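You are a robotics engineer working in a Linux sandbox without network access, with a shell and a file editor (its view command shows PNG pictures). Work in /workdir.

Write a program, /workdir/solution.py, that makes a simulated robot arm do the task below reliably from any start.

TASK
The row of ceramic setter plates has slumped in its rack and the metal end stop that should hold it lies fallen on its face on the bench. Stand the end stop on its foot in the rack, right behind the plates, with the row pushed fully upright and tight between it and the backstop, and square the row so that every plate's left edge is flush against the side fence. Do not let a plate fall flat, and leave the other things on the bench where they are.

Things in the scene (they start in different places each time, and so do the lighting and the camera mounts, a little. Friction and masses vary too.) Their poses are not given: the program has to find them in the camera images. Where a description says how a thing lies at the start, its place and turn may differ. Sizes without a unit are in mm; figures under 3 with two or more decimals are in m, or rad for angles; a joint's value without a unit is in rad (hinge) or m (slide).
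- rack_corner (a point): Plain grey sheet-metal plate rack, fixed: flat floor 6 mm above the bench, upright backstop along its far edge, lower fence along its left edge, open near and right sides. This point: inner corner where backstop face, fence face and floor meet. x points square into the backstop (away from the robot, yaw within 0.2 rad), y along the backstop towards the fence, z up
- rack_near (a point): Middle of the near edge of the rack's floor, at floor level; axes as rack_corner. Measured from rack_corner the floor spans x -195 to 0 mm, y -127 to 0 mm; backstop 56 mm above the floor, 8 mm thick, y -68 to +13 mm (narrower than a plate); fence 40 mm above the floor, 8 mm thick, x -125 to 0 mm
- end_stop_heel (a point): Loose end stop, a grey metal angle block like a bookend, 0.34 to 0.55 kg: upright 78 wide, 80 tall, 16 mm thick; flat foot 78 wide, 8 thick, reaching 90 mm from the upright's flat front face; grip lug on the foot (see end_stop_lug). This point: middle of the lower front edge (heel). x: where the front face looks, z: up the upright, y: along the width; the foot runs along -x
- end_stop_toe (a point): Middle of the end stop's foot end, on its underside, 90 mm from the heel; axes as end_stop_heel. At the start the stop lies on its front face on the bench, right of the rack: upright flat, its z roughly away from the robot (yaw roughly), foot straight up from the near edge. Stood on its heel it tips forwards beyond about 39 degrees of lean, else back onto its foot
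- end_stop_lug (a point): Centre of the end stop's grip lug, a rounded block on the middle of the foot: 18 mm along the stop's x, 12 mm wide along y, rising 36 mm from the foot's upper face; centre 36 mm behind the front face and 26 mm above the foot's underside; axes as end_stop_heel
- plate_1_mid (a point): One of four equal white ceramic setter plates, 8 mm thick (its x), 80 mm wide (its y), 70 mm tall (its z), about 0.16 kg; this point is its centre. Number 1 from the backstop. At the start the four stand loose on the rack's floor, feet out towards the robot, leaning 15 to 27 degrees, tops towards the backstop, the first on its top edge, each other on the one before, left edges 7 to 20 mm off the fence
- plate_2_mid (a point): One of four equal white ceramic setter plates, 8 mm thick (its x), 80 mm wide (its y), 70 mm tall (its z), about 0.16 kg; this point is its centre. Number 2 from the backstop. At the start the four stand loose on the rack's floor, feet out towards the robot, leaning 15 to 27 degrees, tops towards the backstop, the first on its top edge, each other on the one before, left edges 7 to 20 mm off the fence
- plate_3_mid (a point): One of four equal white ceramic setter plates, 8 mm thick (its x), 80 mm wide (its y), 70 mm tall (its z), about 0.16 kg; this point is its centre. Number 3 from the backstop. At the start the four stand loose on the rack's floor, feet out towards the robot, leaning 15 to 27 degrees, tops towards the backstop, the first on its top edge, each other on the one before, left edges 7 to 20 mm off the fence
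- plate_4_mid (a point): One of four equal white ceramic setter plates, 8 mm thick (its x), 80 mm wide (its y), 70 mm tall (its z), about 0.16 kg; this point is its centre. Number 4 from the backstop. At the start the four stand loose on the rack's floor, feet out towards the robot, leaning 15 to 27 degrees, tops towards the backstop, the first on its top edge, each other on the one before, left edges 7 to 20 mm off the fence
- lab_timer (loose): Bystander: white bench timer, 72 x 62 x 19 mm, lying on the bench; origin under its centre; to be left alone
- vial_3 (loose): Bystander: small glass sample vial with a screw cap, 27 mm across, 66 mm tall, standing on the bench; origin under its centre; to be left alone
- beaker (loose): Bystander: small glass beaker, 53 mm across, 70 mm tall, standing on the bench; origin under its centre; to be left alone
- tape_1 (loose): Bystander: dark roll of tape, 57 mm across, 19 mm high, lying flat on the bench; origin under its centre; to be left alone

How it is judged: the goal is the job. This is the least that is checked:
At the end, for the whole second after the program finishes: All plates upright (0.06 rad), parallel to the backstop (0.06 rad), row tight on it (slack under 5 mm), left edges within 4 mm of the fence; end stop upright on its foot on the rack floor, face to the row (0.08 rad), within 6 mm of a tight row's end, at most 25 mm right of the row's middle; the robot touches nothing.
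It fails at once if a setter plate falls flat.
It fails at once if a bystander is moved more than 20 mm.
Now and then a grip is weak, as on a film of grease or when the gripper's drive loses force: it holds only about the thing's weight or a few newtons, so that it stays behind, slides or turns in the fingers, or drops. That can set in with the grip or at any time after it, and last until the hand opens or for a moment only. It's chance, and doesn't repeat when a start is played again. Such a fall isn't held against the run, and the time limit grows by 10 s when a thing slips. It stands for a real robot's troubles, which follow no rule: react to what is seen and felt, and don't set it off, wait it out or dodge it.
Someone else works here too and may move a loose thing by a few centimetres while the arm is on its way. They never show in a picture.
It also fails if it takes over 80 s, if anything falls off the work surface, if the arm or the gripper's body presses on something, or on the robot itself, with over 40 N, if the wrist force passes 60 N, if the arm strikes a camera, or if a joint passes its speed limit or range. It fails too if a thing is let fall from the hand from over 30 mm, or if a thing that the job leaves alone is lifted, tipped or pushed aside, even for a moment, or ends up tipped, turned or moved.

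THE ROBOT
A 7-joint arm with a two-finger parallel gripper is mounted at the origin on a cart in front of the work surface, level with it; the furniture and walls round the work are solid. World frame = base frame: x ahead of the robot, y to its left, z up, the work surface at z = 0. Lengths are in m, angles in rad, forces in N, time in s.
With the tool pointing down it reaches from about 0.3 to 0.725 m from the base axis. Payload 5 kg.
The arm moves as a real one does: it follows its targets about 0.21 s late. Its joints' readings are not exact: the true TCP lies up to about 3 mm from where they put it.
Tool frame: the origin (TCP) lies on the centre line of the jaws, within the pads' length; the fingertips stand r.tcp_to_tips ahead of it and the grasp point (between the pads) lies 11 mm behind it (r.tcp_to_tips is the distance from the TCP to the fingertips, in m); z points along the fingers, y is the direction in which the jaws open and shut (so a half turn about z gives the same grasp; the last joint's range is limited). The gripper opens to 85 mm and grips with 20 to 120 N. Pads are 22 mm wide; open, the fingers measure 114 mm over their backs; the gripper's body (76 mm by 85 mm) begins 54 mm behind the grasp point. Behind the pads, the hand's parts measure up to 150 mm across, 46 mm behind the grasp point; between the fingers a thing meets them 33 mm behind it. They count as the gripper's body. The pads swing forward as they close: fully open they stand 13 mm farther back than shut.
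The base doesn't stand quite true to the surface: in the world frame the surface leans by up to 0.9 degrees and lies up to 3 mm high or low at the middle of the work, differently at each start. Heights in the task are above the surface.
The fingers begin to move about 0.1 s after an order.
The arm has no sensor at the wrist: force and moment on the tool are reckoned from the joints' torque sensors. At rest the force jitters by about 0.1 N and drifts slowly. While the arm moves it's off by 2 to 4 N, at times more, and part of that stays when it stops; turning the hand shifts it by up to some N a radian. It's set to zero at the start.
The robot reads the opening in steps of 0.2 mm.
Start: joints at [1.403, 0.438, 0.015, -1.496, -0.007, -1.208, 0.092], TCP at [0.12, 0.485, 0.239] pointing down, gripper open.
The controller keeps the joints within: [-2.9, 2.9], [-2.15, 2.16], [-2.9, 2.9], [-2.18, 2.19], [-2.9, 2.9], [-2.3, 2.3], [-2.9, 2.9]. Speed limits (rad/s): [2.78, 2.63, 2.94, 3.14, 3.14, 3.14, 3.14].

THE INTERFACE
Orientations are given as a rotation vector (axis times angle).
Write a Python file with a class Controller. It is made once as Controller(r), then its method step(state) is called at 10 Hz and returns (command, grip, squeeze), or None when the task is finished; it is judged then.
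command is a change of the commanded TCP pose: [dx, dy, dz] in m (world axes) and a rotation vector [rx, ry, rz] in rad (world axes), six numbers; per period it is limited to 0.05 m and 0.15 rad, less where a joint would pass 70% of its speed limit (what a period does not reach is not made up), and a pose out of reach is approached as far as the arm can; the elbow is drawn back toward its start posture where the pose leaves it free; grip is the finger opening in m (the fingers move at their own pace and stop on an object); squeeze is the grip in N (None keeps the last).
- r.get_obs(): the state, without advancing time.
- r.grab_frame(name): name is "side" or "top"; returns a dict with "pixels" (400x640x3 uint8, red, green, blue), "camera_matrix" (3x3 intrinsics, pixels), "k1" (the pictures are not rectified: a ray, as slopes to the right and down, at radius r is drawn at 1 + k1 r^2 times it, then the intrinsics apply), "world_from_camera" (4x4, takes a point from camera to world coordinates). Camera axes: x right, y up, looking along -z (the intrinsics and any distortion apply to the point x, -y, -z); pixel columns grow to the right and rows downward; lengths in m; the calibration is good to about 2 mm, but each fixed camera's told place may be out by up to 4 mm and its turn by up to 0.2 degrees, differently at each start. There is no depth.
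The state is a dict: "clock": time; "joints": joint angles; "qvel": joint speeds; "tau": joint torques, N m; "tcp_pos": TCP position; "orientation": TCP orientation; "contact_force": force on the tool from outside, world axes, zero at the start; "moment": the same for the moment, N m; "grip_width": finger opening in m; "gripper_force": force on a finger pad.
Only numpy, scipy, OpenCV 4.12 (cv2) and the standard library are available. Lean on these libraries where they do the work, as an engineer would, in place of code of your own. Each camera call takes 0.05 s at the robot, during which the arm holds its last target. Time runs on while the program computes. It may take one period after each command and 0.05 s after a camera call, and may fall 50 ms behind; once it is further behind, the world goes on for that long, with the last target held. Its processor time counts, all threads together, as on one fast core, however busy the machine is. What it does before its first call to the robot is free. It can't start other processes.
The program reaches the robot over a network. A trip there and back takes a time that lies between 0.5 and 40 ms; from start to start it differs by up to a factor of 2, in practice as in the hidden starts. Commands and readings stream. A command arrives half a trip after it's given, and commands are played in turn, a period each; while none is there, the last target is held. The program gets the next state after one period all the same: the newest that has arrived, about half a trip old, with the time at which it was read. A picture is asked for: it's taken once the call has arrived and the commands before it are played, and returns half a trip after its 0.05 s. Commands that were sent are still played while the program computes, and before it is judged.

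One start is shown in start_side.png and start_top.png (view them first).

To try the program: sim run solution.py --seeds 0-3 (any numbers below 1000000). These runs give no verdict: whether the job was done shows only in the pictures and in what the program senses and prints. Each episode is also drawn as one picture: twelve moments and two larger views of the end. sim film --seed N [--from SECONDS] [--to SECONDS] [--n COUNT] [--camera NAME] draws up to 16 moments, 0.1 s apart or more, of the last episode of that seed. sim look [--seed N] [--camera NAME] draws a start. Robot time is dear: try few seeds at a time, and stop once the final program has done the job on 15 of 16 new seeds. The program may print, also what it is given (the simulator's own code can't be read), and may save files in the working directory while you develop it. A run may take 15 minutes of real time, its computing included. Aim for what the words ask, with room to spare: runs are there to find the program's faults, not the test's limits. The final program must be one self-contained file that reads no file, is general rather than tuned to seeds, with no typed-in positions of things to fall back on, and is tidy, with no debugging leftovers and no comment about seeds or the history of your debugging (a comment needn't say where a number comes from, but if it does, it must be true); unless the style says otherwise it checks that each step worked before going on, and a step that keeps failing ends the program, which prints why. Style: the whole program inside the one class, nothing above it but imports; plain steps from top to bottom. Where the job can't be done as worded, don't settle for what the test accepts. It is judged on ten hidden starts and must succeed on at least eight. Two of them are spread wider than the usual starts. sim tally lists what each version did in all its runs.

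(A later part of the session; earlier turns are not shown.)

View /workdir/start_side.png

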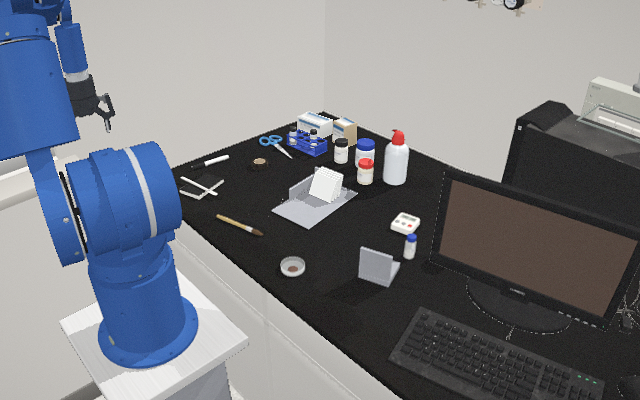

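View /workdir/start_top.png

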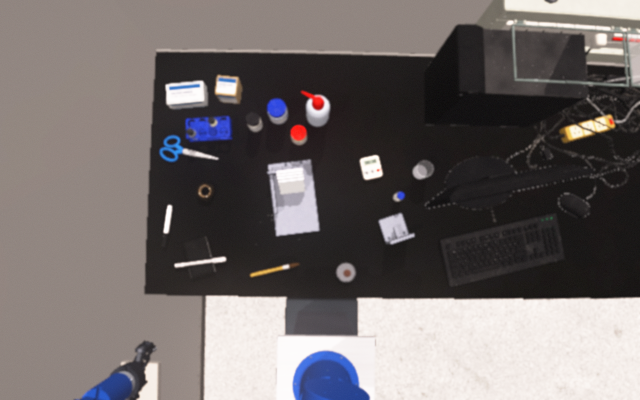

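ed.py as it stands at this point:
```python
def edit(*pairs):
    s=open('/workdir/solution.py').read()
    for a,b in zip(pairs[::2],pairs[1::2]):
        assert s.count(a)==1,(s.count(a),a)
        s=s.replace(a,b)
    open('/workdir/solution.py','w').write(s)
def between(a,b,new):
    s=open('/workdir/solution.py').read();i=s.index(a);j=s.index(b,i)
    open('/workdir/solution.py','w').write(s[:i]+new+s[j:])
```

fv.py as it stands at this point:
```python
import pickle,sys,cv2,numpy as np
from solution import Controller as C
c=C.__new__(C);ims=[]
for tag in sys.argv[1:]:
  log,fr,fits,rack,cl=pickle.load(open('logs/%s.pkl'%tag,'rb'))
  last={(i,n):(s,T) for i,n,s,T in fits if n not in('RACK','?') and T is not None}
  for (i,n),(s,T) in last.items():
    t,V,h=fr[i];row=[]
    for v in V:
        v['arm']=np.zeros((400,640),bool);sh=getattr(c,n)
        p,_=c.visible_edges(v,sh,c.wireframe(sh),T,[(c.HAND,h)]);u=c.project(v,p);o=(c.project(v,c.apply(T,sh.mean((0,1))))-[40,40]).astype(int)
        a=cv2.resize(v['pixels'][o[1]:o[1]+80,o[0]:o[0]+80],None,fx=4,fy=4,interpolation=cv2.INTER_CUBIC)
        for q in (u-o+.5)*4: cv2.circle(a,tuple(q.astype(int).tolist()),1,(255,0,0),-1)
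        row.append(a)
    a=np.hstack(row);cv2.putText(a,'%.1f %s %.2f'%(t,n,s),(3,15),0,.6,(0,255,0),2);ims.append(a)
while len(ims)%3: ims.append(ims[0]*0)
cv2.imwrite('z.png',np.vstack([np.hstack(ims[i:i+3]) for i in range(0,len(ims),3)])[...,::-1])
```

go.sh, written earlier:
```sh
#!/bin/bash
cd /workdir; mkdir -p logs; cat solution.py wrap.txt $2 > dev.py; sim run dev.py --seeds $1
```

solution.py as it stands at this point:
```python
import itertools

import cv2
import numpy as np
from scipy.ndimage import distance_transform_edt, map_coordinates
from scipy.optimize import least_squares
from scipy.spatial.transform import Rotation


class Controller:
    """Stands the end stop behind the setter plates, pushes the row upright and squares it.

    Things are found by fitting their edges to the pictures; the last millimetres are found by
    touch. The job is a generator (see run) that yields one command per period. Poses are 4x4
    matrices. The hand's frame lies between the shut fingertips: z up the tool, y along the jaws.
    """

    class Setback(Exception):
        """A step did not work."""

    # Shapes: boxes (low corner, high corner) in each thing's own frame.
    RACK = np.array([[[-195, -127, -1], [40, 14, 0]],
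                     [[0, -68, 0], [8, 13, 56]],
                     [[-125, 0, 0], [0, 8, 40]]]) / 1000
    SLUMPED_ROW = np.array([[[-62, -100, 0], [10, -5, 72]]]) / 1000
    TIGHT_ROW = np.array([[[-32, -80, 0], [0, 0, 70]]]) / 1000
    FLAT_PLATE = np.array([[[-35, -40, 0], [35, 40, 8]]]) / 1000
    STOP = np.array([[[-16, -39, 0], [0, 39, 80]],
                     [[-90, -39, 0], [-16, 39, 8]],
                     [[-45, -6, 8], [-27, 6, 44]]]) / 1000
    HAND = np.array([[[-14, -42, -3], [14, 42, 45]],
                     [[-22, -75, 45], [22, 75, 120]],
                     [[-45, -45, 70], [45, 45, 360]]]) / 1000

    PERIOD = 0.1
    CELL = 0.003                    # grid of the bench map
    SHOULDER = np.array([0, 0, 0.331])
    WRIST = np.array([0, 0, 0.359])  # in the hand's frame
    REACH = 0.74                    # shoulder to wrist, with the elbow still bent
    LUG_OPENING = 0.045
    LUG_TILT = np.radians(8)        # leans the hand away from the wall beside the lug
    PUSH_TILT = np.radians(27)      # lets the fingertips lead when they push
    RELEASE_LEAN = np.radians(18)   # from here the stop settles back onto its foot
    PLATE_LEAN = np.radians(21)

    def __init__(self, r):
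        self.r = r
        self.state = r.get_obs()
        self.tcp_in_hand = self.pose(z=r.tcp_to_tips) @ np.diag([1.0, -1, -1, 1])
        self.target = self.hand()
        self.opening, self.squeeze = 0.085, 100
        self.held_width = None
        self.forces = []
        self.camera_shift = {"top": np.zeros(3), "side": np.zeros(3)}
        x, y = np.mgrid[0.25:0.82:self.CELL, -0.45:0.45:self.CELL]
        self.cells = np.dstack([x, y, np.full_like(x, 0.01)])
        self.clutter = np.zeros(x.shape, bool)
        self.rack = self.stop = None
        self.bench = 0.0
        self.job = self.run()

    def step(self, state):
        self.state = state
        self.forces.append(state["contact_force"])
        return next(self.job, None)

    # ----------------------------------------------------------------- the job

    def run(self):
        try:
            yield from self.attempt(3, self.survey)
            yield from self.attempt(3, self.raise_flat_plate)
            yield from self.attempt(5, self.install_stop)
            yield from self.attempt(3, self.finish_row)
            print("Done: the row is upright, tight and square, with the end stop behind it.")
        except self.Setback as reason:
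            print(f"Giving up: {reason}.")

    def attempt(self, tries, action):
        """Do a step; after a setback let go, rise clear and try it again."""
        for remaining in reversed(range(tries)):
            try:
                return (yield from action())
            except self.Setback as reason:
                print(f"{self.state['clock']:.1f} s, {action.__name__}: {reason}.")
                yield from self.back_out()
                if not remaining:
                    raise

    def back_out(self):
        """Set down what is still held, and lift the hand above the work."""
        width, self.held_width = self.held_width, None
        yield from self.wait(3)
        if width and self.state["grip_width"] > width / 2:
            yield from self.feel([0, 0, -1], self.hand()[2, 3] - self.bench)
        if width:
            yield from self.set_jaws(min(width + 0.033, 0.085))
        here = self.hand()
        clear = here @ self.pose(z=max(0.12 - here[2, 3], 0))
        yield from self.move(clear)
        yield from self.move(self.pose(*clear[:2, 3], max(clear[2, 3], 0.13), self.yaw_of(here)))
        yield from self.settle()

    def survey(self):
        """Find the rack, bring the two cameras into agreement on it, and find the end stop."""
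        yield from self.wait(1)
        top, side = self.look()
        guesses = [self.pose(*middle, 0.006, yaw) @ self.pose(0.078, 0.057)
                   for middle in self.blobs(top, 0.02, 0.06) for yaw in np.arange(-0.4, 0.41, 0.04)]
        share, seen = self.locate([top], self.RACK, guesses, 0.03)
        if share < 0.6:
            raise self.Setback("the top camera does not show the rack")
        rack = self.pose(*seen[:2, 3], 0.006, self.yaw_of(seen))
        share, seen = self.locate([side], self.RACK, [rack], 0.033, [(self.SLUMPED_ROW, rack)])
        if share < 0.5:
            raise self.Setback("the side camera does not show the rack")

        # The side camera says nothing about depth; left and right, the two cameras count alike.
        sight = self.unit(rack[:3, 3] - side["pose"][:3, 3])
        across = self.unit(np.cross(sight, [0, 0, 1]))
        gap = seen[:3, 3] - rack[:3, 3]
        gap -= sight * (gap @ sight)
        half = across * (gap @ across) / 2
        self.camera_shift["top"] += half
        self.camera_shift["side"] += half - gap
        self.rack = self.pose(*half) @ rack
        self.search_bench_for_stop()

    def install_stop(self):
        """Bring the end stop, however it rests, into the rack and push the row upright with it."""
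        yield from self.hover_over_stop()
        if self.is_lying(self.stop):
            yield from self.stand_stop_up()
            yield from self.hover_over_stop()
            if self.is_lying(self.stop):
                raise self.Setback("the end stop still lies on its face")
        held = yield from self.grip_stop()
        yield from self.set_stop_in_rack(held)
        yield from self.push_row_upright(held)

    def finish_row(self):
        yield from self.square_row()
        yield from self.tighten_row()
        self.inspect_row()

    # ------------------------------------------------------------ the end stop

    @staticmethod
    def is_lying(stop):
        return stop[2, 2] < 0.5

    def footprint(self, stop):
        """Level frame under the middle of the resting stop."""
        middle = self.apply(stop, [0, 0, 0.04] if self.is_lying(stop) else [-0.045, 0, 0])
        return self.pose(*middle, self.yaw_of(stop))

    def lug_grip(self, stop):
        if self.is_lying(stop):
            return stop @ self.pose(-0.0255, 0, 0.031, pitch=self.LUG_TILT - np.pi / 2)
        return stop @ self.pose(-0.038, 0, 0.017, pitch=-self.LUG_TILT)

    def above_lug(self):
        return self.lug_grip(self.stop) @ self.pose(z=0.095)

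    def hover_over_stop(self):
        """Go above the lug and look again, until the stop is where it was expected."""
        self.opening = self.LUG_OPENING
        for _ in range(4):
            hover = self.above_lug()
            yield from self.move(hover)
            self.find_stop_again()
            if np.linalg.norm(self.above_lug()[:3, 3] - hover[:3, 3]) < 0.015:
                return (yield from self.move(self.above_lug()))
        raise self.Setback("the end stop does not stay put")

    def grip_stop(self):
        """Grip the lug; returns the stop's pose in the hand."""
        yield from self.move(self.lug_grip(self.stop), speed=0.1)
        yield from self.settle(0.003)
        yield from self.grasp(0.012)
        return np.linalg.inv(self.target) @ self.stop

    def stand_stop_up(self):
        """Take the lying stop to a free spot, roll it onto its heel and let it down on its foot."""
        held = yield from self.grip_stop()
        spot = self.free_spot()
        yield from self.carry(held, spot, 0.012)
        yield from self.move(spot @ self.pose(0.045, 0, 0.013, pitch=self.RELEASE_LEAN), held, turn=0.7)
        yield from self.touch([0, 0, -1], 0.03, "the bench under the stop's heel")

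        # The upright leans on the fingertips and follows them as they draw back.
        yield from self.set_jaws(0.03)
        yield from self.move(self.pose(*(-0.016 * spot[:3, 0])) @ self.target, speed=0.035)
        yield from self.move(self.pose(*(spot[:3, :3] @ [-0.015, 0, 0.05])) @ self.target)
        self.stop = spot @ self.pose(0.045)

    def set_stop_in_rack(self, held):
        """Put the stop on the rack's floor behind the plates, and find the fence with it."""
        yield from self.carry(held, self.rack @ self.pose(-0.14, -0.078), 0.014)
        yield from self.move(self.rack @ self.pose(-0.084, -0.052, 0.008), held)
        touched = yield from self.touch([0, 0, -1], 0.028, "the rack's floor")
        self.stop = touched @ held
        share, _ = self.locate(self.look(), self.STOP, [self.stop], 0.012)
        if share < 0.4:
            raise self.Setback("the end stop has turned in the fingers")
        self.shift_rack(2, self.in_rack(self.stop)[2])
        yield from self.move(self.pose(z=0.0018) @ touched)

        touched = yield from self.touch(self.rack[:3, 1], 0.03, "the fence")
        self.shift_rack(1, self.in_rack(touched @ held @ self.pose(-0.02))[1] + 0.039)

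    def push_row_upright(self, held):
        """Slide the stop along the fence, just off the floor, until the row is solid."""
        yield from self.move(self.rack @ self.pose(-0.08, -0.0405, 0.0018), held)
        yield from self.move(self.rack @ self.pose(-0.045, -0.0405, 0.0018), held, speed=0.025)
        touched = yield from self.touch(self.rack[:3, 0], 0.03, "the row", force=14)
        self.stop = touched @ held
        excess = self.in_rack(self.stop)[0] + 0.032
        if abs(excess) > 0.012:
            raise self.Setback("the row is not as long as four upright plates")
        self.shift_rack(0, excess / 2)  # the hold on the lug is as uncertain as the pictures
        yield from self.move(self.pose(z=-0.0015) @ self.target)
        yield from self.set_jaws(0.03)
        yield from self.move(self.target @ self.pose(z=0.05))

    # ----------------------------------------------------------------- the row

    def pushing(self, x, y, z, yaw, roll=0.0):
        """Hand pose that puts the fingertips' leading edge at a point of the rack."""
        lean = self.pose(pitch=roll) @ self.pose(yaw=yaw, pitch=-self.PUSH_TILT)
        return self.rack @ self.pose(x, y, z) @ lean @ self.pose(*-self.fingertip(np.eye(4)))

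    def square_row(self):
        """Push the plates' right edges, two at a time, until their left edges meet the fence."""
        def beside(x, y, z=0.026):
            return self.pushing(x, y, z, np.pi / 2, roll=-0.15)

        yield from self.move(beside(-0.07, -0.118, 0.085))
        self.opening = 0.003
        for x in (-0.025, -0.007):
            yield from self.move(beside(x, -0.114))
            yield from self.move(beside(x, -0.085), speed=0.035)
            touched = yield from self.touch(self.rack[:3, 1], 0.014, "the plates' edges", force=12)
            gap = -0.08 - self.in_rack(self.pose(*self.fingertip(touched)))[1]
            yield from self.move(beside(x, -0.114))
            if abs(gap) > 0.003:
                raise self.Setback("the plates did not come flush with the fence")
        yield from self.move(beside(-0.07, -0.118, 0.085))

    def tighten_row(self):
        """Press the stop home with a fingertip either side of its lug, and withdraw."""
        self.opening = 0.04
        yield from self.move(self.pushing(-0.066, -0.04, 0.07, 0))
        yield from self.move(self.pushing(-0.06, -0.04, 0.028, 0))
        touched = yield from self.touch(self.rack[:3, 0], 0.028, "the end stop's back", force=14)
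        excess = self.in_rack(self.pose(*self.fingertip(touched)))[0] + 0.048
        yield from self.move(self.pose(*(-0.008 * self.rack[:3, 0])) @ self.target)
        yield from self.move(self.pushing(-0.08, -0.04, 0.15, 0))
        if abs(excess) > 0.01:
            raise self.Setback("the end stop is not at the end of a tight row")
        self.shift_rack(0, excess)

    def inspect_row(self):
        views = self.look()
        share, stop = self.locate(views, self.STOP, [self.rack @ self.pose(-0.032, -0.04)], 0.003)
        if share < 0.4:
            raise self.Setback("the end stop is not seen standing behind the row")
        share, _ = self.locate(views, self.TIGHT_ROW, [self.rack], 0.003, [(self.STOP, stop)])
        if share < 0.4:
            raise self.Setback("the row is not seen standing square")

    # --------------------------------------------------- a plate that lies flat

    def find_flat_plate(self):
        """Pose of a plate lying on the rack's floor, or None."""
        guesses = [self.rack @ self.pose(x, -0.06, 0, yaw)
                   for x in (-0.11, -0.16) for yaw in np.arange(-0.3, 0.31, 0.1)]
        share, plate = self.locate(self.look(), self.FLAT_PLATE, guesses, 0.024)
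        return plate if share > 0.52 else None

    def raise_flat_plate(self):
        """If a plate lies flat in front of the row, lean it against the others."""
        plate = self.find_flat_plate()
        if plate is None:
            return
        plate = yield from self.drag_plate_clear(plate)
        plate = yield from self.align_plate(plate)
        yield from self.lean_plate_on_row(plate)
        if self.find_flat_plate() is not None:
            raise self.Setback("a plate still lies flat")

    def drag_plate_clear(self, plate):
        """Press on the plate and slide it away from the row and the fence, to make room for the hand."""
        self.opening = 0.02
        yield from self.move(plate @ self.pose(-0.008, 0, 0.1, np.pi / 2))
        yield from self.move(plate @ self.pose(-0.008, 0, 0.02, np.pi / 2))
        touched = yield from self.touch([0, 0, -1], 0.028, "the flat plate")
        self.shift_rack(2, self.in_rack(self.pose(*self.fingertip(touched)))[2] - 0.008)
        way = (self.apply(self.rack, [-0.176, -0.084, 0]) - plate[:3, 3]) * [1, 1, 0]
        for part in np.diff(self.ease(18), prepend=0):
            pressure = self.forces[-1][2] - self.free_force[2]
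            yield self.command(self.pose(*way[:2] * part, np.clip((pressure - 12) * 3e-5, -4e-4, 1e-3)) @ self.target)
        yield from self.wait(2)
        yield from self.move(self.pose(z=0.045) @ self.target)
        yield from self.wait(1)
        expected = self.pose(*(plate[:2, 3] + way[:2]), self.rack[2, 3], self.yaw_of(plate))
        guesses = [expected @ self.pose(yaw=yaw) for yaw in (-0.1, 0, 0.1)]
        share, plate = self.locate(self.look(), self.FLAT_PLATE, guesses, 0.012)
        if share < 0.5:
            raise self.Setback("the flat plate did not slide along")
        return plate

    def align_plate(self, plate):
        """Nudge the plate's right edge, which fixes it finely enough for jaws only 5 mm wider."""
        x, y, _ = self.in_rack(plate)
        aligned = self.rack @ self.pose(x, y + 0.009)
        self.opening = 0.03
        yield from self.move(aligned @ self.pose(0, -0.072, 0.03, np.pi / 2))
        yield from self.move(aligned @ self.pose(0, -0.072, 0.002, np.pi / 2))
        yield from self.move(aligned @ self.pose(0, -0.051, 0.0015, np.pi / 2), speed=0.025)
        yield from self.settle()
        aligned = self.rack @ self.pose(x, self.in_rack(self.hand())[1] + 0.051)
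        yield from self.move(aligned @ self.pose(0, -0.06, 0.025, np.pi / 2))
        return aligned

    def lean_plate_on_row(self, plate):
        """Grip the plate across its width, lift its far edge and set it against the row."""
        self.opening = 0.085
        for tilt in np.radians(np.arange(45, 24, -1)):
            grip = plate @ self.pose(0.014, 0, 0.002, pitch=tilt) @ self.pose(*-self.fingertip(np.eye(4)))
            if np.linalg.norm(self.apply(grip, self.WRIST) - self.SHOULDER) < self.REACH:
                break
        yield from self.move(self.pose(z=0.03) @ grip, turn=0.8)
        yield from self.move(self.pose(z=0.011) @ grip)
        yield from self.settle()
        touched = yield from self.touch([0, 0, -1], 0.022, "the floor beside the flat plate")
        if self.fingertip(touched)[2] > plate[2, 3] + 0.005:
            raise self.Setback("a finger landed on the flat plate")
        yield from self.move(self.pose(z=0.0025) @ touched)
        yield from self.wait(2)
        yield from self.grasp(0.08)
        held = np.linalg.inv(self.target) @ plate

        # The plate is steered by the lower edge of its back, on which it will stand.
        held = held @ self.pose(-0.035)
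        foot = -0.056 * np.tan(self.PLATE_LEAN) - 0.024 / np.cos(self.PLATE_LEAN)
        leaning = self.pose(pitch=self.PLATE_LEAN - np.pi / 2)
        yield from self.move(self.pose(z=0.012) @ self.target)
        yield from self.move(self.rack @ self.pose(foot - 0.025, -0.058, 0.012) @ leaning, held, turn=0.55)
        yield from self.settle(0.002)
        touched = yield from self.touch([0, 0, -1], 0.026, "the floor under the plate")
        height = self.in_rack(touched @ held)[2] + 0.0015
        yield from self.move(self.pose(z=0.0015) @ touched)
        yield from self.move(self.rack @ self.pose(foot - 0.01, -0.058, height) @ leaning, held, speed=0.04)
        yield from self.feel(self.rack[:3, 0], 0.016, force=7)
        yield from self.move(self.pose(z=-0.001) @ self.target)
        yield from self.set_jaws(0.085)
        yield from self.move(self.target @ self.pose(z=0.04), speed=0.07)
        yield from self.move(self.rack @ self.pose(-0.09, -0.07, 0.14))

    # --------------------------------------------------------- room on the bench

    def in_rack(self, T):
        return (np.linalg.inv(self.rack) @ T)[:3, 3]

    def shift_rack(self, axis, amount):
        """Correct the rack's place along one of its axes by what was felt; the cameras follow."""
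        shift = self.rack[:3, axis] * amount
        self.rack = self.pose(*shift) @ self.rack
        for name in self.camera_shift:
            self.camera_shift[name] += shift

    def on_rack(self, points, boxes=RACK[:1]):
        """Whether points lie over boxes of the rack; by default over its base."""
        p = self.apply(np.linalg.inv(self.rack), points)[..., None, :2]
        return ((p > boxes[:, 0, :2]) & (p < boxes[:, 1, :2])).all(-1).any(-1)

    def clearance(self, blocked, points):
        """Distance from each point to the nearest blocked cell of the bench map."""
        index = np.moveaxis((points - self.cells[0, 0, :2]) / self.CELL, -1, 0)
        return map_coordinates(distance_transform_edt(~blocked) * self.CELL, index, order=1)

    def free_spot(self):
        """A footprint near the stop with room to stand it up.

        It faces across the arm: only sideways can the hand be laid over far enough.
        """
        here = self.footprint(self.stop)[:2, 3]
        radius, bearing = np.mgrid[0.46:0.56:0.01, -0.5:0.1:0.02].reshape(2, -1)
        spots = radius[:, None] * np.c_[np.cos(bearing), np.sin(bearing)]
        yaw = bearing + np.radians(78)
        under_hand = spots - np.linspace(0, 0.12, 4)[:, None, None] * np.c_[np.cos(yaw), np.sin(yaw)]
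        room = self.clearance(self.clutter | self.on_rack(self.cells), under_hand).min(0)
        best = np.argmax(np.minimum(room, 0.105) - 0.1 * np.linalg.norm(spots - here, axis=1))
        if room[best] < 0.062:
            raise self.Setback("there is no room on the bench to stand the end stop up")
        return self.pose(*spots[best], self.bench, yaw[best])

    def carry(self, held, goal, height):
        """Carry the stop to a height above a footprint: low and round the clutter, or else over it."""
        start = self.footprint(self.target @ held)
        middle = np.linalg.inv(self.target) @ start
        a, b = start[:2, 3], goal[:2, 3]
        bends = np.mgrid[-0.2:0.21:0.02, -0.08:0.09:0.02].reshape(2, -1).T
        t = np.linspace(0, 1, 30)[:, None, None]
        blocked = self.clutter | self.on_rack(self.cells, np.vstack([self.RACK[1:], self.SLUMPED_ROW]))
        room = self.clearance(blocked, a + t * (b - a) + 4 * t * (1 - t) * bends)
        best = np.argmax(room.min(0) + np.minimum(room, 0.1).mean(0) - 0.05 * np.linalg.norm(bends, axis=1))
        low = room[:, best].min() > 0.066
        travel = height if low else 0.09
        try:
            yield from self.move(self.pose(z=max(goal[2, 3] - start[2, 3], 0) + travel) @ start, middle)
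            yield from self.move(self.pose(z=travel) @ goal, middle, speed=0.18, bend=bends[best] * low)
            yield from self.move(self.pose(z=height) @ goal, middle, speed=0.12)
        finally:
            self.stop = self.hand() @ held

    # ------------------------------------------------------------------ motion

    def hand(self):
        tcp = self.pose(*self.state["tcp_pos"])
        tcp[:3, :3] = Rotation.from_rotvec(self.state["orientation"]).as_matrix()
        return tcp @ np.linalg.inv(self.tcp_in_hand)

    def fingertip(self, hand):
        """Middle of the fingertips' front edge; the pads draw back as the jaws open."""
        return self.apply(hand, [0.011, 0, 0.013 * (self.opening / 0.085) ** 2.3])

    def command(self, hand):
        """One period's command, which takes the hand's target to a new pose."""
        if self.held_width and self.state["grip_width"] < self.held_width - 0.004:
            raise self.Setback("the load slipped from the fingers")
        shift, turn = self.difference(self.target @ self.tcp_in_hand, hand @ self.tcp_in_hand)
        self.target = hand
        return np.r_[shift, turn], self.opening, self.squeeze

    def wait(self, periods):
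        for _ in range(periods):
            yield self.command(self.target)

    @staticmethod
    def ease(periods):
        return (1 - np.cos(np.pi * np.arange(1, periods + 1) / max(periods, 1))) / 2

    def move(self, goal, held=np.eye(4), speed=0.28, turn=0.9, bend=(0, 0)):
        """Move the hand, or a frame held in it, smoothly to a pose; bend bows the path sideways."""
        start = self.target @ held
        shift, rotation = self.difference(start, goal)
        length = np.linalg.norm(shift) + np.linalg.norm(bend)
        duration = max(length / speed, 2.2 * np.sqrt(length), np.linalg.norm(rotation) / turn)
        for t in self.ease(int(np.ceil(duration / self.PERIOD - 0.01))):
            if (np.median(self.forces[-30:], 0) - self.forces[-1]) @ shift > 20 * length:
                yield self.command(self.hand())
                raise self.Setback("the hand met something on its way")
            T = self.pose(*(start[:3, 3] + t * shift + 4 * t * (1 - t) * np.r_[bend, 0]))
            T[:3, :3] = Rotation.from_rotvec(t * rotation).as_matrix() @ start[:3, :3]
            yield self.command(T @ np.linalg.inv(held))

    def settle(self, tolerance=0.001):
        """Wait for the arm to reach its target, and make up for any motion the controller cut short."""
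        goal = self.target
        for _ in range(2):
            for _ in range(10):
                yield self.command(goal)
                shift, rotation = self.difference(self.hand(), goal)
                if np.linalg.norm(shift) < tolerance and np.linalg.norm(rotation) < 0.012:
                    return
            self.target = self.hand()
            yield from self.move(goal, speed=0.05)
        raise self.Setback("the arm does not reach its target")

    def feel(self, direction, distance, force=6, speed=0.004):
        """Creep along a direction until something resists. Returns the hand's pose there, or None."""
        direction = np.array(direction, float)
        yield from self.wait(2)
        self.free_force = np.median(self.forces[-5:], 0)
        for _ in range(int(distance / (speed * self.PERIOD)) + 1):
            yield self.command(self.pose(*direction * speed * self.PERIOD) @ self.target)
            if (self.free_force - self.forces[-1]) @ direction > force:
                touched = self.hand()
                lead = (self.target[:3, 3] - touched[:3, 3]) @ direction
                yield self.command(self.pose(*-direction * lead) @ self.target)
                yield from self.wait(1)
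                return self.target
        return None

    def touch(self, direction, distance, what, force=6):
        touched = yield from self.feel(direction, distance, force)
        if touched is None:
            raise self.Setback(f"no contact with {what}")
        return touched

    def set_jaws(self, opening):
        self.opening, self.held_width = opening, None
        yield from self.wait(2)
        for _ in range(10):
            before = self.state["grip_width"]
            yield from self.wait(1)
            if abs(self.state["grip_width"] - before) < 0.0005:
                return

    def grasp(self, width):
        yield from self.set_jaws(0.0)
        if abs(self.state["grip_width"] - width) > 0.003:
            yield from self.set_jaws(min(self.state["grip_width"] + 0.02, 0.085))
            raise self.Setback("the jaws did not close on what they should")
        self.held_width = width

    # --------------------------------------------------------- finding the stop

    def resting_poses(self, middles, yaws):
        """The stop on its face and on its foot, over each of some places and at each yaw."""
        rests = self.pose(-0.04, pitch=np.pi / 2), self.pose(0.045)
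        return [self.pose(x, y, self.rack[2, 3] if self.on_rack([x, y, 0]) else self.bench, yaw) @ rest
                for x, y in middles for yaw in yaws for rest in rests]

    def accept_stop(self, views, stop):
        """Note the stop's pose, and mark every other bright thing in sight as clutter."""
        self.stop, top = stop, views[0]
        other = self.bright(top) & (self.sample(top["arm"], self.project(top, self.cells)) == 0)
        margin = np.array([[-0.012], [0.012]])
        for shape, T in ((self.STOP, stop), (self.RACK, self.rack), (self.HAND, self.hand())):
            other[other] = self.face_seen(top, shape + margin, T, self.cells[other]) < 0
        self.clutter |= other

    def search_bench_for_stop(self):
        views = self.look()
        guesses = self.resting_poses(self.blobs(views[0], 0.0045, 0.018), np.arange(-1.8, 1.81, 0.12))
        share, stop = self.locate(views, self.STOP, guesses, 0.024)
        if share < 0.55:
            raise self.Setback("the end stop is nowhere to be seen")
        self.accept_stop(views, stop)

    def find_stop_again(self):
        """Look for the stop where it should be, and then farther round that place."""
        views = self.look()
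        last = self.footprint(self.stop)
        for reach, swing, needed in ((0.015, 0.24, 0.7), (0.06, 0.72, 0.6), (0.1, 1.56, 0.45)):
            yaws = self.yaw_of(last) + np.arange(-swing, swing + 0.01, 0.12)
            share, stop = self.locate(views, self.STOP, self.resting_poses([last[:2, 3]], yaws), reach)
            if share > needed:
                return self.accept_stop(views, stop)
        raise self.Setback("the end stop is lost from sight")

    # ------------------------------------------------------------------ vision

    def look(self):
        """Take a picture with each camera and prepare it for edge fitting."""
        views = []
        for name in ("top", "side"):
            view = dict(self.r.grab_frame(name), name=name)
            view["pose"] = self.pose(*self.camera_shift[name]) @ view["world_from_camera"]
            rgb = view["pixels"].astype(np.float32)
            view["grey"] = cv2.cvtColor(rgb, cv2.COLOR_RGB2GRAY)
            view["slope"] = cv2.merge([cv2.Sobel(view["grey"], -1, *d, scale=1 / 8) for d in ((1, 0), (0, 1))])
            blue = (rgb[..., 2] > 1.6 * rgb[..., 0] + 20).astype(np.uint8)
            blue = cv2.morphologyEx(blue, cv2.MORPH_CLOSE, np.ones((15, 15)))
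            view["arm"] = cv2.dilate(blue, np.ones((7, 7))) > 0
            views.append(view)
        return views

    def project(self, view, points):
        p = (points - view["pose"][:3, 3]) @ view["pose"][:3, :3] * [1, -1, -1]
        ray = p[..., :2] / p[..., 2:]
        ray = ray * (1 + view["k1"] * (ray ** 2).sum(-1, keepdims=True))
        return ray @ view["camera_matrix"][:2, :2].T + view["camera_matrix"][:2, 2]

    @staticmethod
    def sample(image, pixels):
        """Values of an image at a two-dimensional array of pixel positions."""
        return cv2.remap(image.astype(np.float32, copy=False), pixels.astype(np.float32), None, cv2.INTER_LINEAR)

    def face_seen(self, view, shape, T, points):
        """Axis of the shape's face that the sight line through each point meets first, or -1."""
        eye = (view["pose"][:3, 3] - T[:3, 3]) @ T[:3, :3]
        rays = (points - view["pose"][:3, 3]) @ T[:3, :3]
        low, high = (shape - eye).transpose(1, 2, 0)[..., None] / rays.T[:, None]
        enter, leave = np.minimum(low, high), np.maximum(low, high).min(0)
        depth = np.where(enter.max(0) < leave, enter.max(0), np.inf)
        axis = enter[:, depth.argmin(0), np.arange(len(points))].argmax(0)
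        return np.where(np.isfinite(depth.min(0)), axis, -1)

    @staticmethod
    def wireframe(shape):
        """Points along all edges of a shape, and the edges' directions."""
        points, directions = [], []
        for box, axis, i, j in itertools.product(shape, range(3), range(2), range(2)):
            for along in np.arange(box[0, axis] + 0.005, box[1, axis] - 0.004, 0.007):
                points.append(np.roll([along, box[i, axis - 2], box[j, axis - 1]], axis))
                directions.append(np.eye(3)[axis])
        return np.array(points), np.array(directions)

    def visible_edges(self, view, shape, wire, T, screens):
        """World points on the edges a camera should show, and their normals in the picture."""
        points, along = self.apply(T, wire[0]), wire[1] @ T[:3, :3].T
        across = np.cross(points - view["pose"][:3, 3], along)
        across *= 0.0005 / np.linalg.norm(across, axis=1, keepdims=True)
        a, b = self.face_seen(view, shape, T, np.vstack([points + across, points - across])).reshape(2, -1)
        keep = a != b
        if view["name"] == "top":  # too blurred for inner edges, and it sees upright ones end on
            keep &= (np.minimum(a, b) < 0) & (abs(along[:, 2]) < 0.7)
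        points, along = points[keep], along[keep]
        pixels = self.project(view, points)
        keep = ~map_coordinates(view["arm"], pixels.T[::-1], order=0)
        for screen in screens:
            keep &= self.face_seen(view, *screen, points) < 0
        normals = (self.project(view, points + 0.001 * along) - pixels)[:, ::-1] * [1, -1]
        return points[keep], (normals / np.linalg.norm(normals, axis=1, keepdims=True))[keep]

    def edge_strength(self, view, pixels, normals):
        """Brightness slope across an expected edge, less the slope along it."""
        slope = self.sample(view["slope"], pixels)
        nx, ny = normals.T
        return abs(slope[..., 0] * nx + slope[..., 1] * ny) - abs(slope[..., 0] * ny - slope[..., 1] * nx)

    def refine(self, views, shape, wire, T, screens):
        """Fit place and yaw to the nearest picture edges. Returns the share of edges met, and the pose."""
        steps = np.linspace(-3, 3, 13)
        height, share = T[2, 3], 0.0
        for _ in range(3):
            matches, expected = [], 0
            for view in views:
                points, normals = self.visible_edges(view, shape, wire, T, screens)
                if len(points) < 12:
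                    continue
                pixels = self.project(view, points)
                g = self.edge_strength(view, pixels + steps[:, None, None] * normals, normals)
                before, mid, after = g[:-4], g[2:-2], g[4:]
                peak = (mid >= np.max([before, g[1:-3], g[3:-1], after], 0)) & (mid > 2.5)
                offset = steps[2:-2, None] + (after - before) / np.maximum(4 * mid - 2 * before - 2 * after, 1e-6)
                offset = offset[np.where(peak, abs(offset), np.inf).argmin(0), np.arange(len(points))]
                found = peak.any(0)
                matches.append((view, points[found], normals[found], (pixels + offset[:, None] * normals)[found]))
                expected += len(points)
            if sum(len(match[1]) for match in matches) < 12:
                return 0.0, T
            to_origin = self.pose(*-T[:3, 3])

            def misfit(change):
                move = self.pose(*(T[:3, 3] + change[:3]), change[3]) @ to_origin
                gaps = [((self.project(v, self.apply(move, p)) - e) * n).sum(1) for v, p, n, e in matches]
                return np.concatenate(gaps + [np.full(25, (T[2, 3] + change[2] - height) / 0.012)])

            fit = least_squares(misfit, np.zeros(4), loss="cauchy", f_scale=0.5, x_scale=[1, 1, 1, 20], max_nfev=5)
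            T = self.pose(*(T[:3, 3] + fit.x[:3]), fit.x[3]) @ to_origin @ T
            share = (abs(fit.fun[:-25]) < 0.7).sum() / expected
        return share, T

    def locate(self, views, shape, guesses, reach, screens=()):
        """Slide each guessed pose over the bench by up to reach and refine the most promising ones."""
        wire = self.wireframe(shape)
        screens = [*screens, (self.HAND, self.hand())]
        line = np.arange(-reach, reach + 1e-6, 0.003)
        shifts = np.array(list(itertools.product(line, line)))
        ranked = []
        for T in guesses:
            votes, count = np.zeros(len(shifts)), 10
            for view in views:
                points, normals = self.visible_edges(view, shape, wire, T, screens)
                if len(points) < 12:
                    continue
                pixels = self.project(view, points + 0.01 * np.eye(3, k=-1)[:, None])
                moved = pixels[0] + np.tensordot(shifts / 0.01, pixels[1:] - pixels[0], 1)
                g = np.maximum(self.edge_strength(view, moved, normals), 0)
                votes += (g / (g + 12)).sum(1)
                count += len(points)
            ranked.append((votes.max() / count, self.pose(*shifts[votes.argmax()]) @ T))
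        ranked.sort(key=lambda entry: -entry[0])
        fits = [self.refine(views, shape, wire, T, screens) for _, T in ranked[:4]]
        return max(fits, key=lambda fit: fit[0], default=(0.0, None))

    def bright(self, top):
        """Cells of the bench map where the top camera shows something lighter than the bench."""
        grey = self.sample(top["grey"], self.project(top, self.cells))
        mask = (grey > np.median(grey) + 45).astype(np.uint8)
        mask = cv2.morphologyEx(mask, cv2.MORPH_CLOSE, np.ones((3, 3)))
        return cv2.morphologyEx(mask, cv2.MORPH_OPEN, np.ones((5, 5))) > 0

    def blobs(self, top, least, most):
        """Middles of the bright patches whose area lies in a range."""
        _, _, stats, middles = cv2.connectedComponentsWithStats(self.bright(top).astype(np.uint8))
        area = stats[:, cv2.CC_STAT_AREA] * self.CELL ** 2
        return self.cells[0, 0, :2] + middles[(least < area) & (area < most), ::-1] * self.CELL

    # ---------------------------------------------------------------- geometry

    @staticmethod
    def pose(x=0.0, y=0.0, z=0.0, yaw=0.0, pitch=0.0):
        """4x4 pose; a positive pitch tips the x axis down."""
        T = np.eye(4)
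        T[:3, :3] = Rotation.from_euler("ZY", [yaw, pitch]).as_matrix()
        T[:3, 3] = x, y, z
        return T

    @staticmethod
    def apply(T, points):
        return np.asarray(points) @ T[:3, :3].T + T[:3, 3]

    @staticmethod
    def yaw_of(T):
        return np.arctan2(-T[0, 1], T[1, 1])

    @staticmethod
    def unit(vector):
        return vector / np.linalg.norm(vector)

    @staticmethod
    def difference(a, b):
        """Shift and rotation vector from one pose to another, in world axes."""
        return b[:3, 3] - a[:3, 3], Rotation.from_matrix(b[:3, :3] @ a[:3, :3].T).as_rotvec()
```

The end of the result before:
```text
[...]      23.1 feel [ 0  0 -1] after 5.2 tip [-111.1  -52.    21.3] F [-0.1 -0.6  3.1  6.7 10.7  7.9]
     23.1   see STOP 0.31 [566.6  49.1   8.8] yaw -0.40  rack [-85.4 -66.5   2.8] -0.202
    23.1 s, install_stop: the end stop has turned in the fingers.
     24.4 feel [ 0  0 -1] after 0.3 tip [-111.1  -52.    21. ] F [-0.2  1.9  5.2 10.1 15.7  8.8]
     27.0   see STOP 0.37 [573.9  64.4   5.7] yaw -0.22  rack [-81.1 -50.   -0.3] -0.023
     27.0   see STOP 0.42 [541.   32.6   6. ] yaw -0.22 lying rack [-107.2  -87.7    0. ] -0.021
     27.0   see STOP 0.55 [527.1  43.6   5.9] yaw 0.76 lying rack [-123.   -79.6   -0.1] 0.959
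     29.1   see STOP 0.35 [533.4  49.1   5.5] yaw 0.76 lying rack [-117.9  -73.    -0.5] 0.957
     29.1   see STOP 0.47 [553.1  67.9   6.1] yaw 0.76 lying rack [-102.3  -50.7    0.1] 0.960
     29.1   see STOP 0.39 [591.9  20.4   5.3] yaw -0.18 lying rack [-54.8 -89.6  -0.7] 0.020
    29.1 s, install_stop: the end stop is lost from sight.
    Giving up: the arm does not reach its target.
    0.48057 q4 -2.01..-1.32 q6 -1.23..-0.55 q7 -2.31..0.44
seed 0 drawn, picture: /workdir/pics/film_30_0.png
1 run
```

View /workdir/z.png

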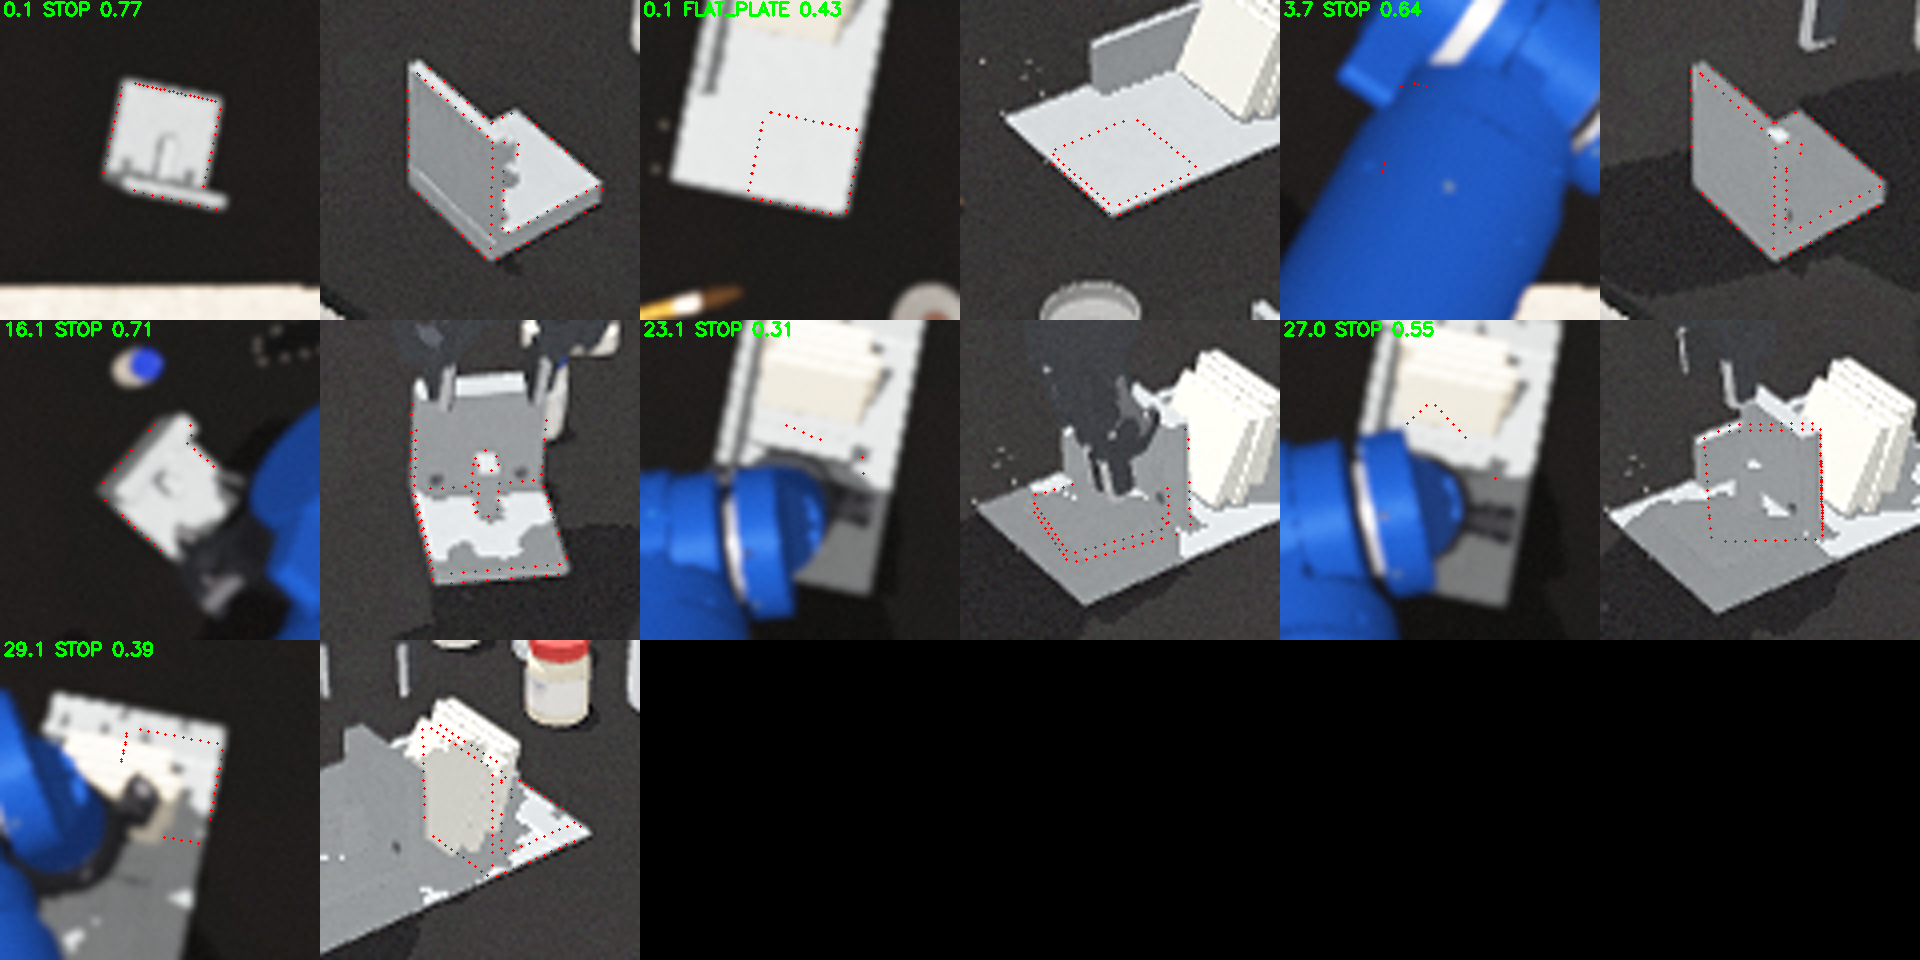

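```bash
cd /workdir; python3 - <<'E'
from ed import *
edit('''    def look(self):
        """Take a picture with each camera and prepare it for edge fitting."""''','''    def look(self, mask_rack=True):
        """Take a picture with each camera. Its blind parts: the arm, and the rack's own edges."""''',
'''np.ones((7, 7))) > 0
''','''np.ones((7, 7))) > 0
            view["blind"] = view["arm"] | (self.rack_mask[name] & mask_rack)
''',
'map_coordinates(view["arm"]','map_coordinates(view["blind"]',
'''should show, and their normals in the picture."""''','''should show, their normals in the picture, and
        whether they are on the outline. Inner edges vanish in shadow, so they count for less."""''',
'''        keep = a != b
''','''        keep, outline = a != b, np.minimum(a, b) < 0
''',"keep &= (np.minimum(a, b) < 0) &","keep &= outline &",
"points, along = points[keep], along[keep]","points, along, outline = points[keep], along[keep], outline[keep]",
"keepdims=True))[keep]\n","keepdims=True))[keep], outline[keep]\n",
'''            matches, expected = [], 0
            for view in views:
                points, normals =''','''            matches, weights, expected = [], [], 3
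            for view in views:
                points, normals, outline =''',
"                expected += len(points)\n","                weight = np.where(outline, 1, 0.3)\n                weights.append(weight[found])\n                expected += weight.sum()\n",
"(abs(fit.fun[:-25]) < 0.7).sum() / expected","(abs(fit.fun[:-25]) < 0.8) @ np.concatenate(weights) / expected",
"points, normals = self.visible_edges","points, normals, outline = self.visible_edges",
'''                votes += (g / (g + 12)).sum(1)
                count += len(points)''','''                weight = np.where(outline, 1, 0.3)
                votes += (g / (g + 12)) @ weight
                count += weight.sum()''',
'''        x, y = np.mgrid[0.25:0.82''','''        self.rack_mask = {"top": False, "side": False}
        x, y = np.mgrid[0.25:0.82''',
"        self.target = self.hand()\n        self.opening,","        self.home = self.target = self.hand()\n        self.opening,",
'''        self.search_bench_for_stop()
''','''        self.rack_mask = {view["name"]: self.rack_edges(view) for view in self.look()}
''',
"Find the rack, bring the two cameras into agreement on it, and find the end stop.","Find the rack and bring the two cameras into agreement on it.",
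"            yield from self.attempt(3, self.raise_flat","            yield from self.attempt(3, self.search_for_stop)\n            yield from self.attempt(3, self.raise_flat",
"    def bright(self, top):",'''    def rack_edges(self, view):
        """Mask of the pixels taken up by the rack's edges and by the row."""
        mask = np.zeros(view["grey"].shape, np.uint8)
        points = self.visible_edges(view, self.RACK, self.wireframe(self.RACK), self.rack, [])[0]
        for pixel in self.project(view, points).round().astype(int).tolist():
            cv2.circle(mask, pixel, 2, 1, -1)
        row = self.project(view, self.apply(self.rack, self.wireframe(self.SLUMPED_ROW)[0]))
        return cv2.fillConvexPoly(mask, cv2.convexHull(row.round().astype(np.int32)), 1) > 0

    def bright(self, top):''',
"        self.inspect_row()","        yield from self.inspect_row()",
"    def inspect_row(self):\n        views = self.look()","    def inspect_row(self):\n        yield from self.park()\n        views = self.look(mask_rack=False)",
"self.yaw_of(here)))\n        yield from self.settle()\n",'''self.yaw_of(here)))

    def park(self):
        """Take the arm, and its shadow, out of the cameras' way."""
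        yield from self.move(self.home, speed=0.35)
''',
'''        share, _ = self.locate(self.look(), self.STOP, [self.stop], 0.012)
        if share < 0.4:
''','''        if self.in_rack(self.stop)[2] > 0.007:
''',
"-0.052, 0.008), held)","-0.052, 0.009), held, speed=0.03)",
"self.pose(-0.14, -0.078), 0.014)","self.pose(-0.14, -0.078), 0.024)",
"self.carry(held, spot, 0.012)","self.carry(held, spot, 0.024)",
"+ travel) @ start, middle)\n","+ travel) @ start, middle)\n            yield from self.check_hold(held)\n",
"    def stand_stop_up(self):",'''    def check_hold(self, held):
        """See that the lifted stop has come along unturned; it shows well only against the bench."""
        yield from self.wait(4)
        stop = self.hand() @ held
        if not self.near_rack(stop):
            share, seen = self.locate(self.look(), self.STOP, [stop], 0.009)
            if share < 0.5:
                raise self.Setback("the end stop has shifted in the fingers")

    def stand_stop_up(self):''',
"    def clearance(self",'''    def near_rack(self, stop):
        return self.on_rack(self.footprint(stop)[:3, 3], self.RACK[:1] + [[-0.03], [0.03]])

    def clearance(self''',
"Setback(\"the end stop has turned in the fingers\")","Setback(\"the end stop met the floor too soon\")",
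"0.045, 0, 0.013, pitch","0.045, 0, 0.009, pitch")
between("        self.opening = self.LUG_OPENING","    def grip_stop",'''        self.opening = self.LUG_OPENING
        for _ in range(4):
            hover = self.above_lug()
            yield from self.move(hover)
            if self.near_rack(self.stop) or not self.find_stop_again():
                yield from self.search_for_stop()
                break
            if np.linalg.norm(self.above_lug()[:3, 3] - hover[:3, 3]) < 0.015:
                break
        yield from self.move(self.above_lug())

''')
between("    def search_bench_for_stop","    # ------------------------------------------------------------------ vision",'''    def search_for_stop(self):
        """With a clear view, try every bright patch of about the stop's size, and then the rack's floor."""
        yield from self.park()
        views = self.look()
        yaws = np.arange(-1.8, 1.81, 0.12)
        share, stop = self.locate(views, self.STOP, self.resting_poses(self.blobs(views[0], 0.0045, 0.018), yaws), 0.024)
        if share < 0.65:
            floor = self.resting_poses([self.apply(self.rack, [-0.14, -0.11, 0])[:2]], yaws)
            share, stop = max((share, stop), self.locate(views, self.STOP, floor, 0.075), key=lambda fit: fit[0])
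        if share < 0.4:
            raise self.Setback("the end stop is nowhere to be seen")
        self.accept_stop(views, stop)

    def find_stop_again(self):
        """Look for the stop where it should be, and then farther round that place. Returns whether it is there."""
        views = self.look()
        last = self.footprint(self.stop)
        for reach, swing, needed in ((0.015, 0.24, 0.75), (0.066, 0.72, 0.65)):
            yaws = self.yaw_of(last) + np.arange(-swing, swing + 0.01, 0.12)
            share, stop = self.locate(views, self.STOP, self.resting_poses([last[:2, 3]], yaws), reach)
            if share > needed:
                self.accept_stop(views, stop)
                return True
        return False

''')
E
sed -i "s/v\['arm'\]=/v['blind']=/; s/p,_=c.vis/p,*_=c.vis/" fv.py; sed -i 's/def look(s):/def look(s,**k):/; s/super().look()/super().look(**k)/' wrap.txt; ./go.sh 0; python3 fv.py 0.48057
```

View /workdir/z.png

```text
seed 0: ran (58.6 s, 0.45 s of it while the program computed)
  peaks (forces smoothed over 0.04 s; joint_speed as a share of its limit): {'wrist_N': 48.79, 'joint_speed': 0.59}
  printed:
      0.1   see STOP 0.82 [ 357.1 -224.7   -0.7] yaw -0.22 lying rack [-237.  -376.1   -6.7] -0.020
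      0.1   see FLAT_PLATE 0.00 [482.7  46.1   6. ] yaw -0.10  rack [-167.1  -85.9    0. ] 0.100
      3.8   see STOP 0.80 [ 357.1 -224.1   -1. ] yaw -0.22 lying rack [-237.1 -375.5   -7. ] -0.021
      6.5   see STOP 0.81 [ 361.4 -223.2   23.6] yaw -0.22 lying rack [-233.  -373.8   17.6] -0.023
     12.9 feel [ 0  0 -1] after 9.7 tip [-108.1 -353.1   40.6] F [ 0.1  1.6  4.2  7.6 11.2 10.1]
     15.5   see STOP 0.81 [ 496.  -213.9   -0.9] yaw 0.84  rack [-102.9 -338.2   -6.9] 1.039
     18.4   see STOP 0.84 [ 495.9 -211.9   29.9] yaw 0.83  rack [-103.3 -336.2   23.9] 1.031
     24.0 feel [ 0  0 -1] after 6.1 tip [-111.1  -52.    21.5] F [2.  1.7 3.9 6.5 9.1 6.3]
     24.0 shift z 2.9
     28.6 feel [0.2 1.  0. ] after 14.0 tip [-111.1  -38.    20.3] F [-0.3 -0.8  3.6  6.2  4.9 11.3]
     28.6 shift y 1.0
     34.5 feel [ 1.  -0.2  0. ] after 10.1 tip [-62.  -40.5  20.3] F [10.6 12.  13.4 14.8 14.4 14.6]
     34.5 shift x -1.4
     41.9 feel [0.2 1.  0. ] after 7.4 tip [-25.  -77.6  26. ] F [ 8.7 10.1 11.1 12.7 13.5  8.5]
     46.6 feel [0.2 1.  0. ] after 7.4 tip [ -7.  -77.6  26. ] F [ 8.4 10.1 11.9 13.  14.4 13.5]
     54.3 feel [ 1.  -0.2  0. ] after 13.4 tip [-46.6 -40.   28. ] F [ 4.6  8.7 12.5 17.3 20.4 14.8]
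     55.3 shift x 1.4
     57.1   see STOP 0.71 [621.1  61.9  11.4] yaw -0.20  rack [-34.3 -44.2   2.4] -0.000
     57.1   see TIGHT_ROW 0.78 [670.8 104.7   5.4] yaw -0.22  rack [ 6.   7.5 -3.5] -0.021
    Done: the row is upright, tight and square, with the end stop behind it.
    0.48057 q4 -2.01..-1.45 q6 -1.21..-0.12 q7 -2.31..0.47
seed 0 drawn, picture: /workdir/pics/film_31_0.png
1 run
```

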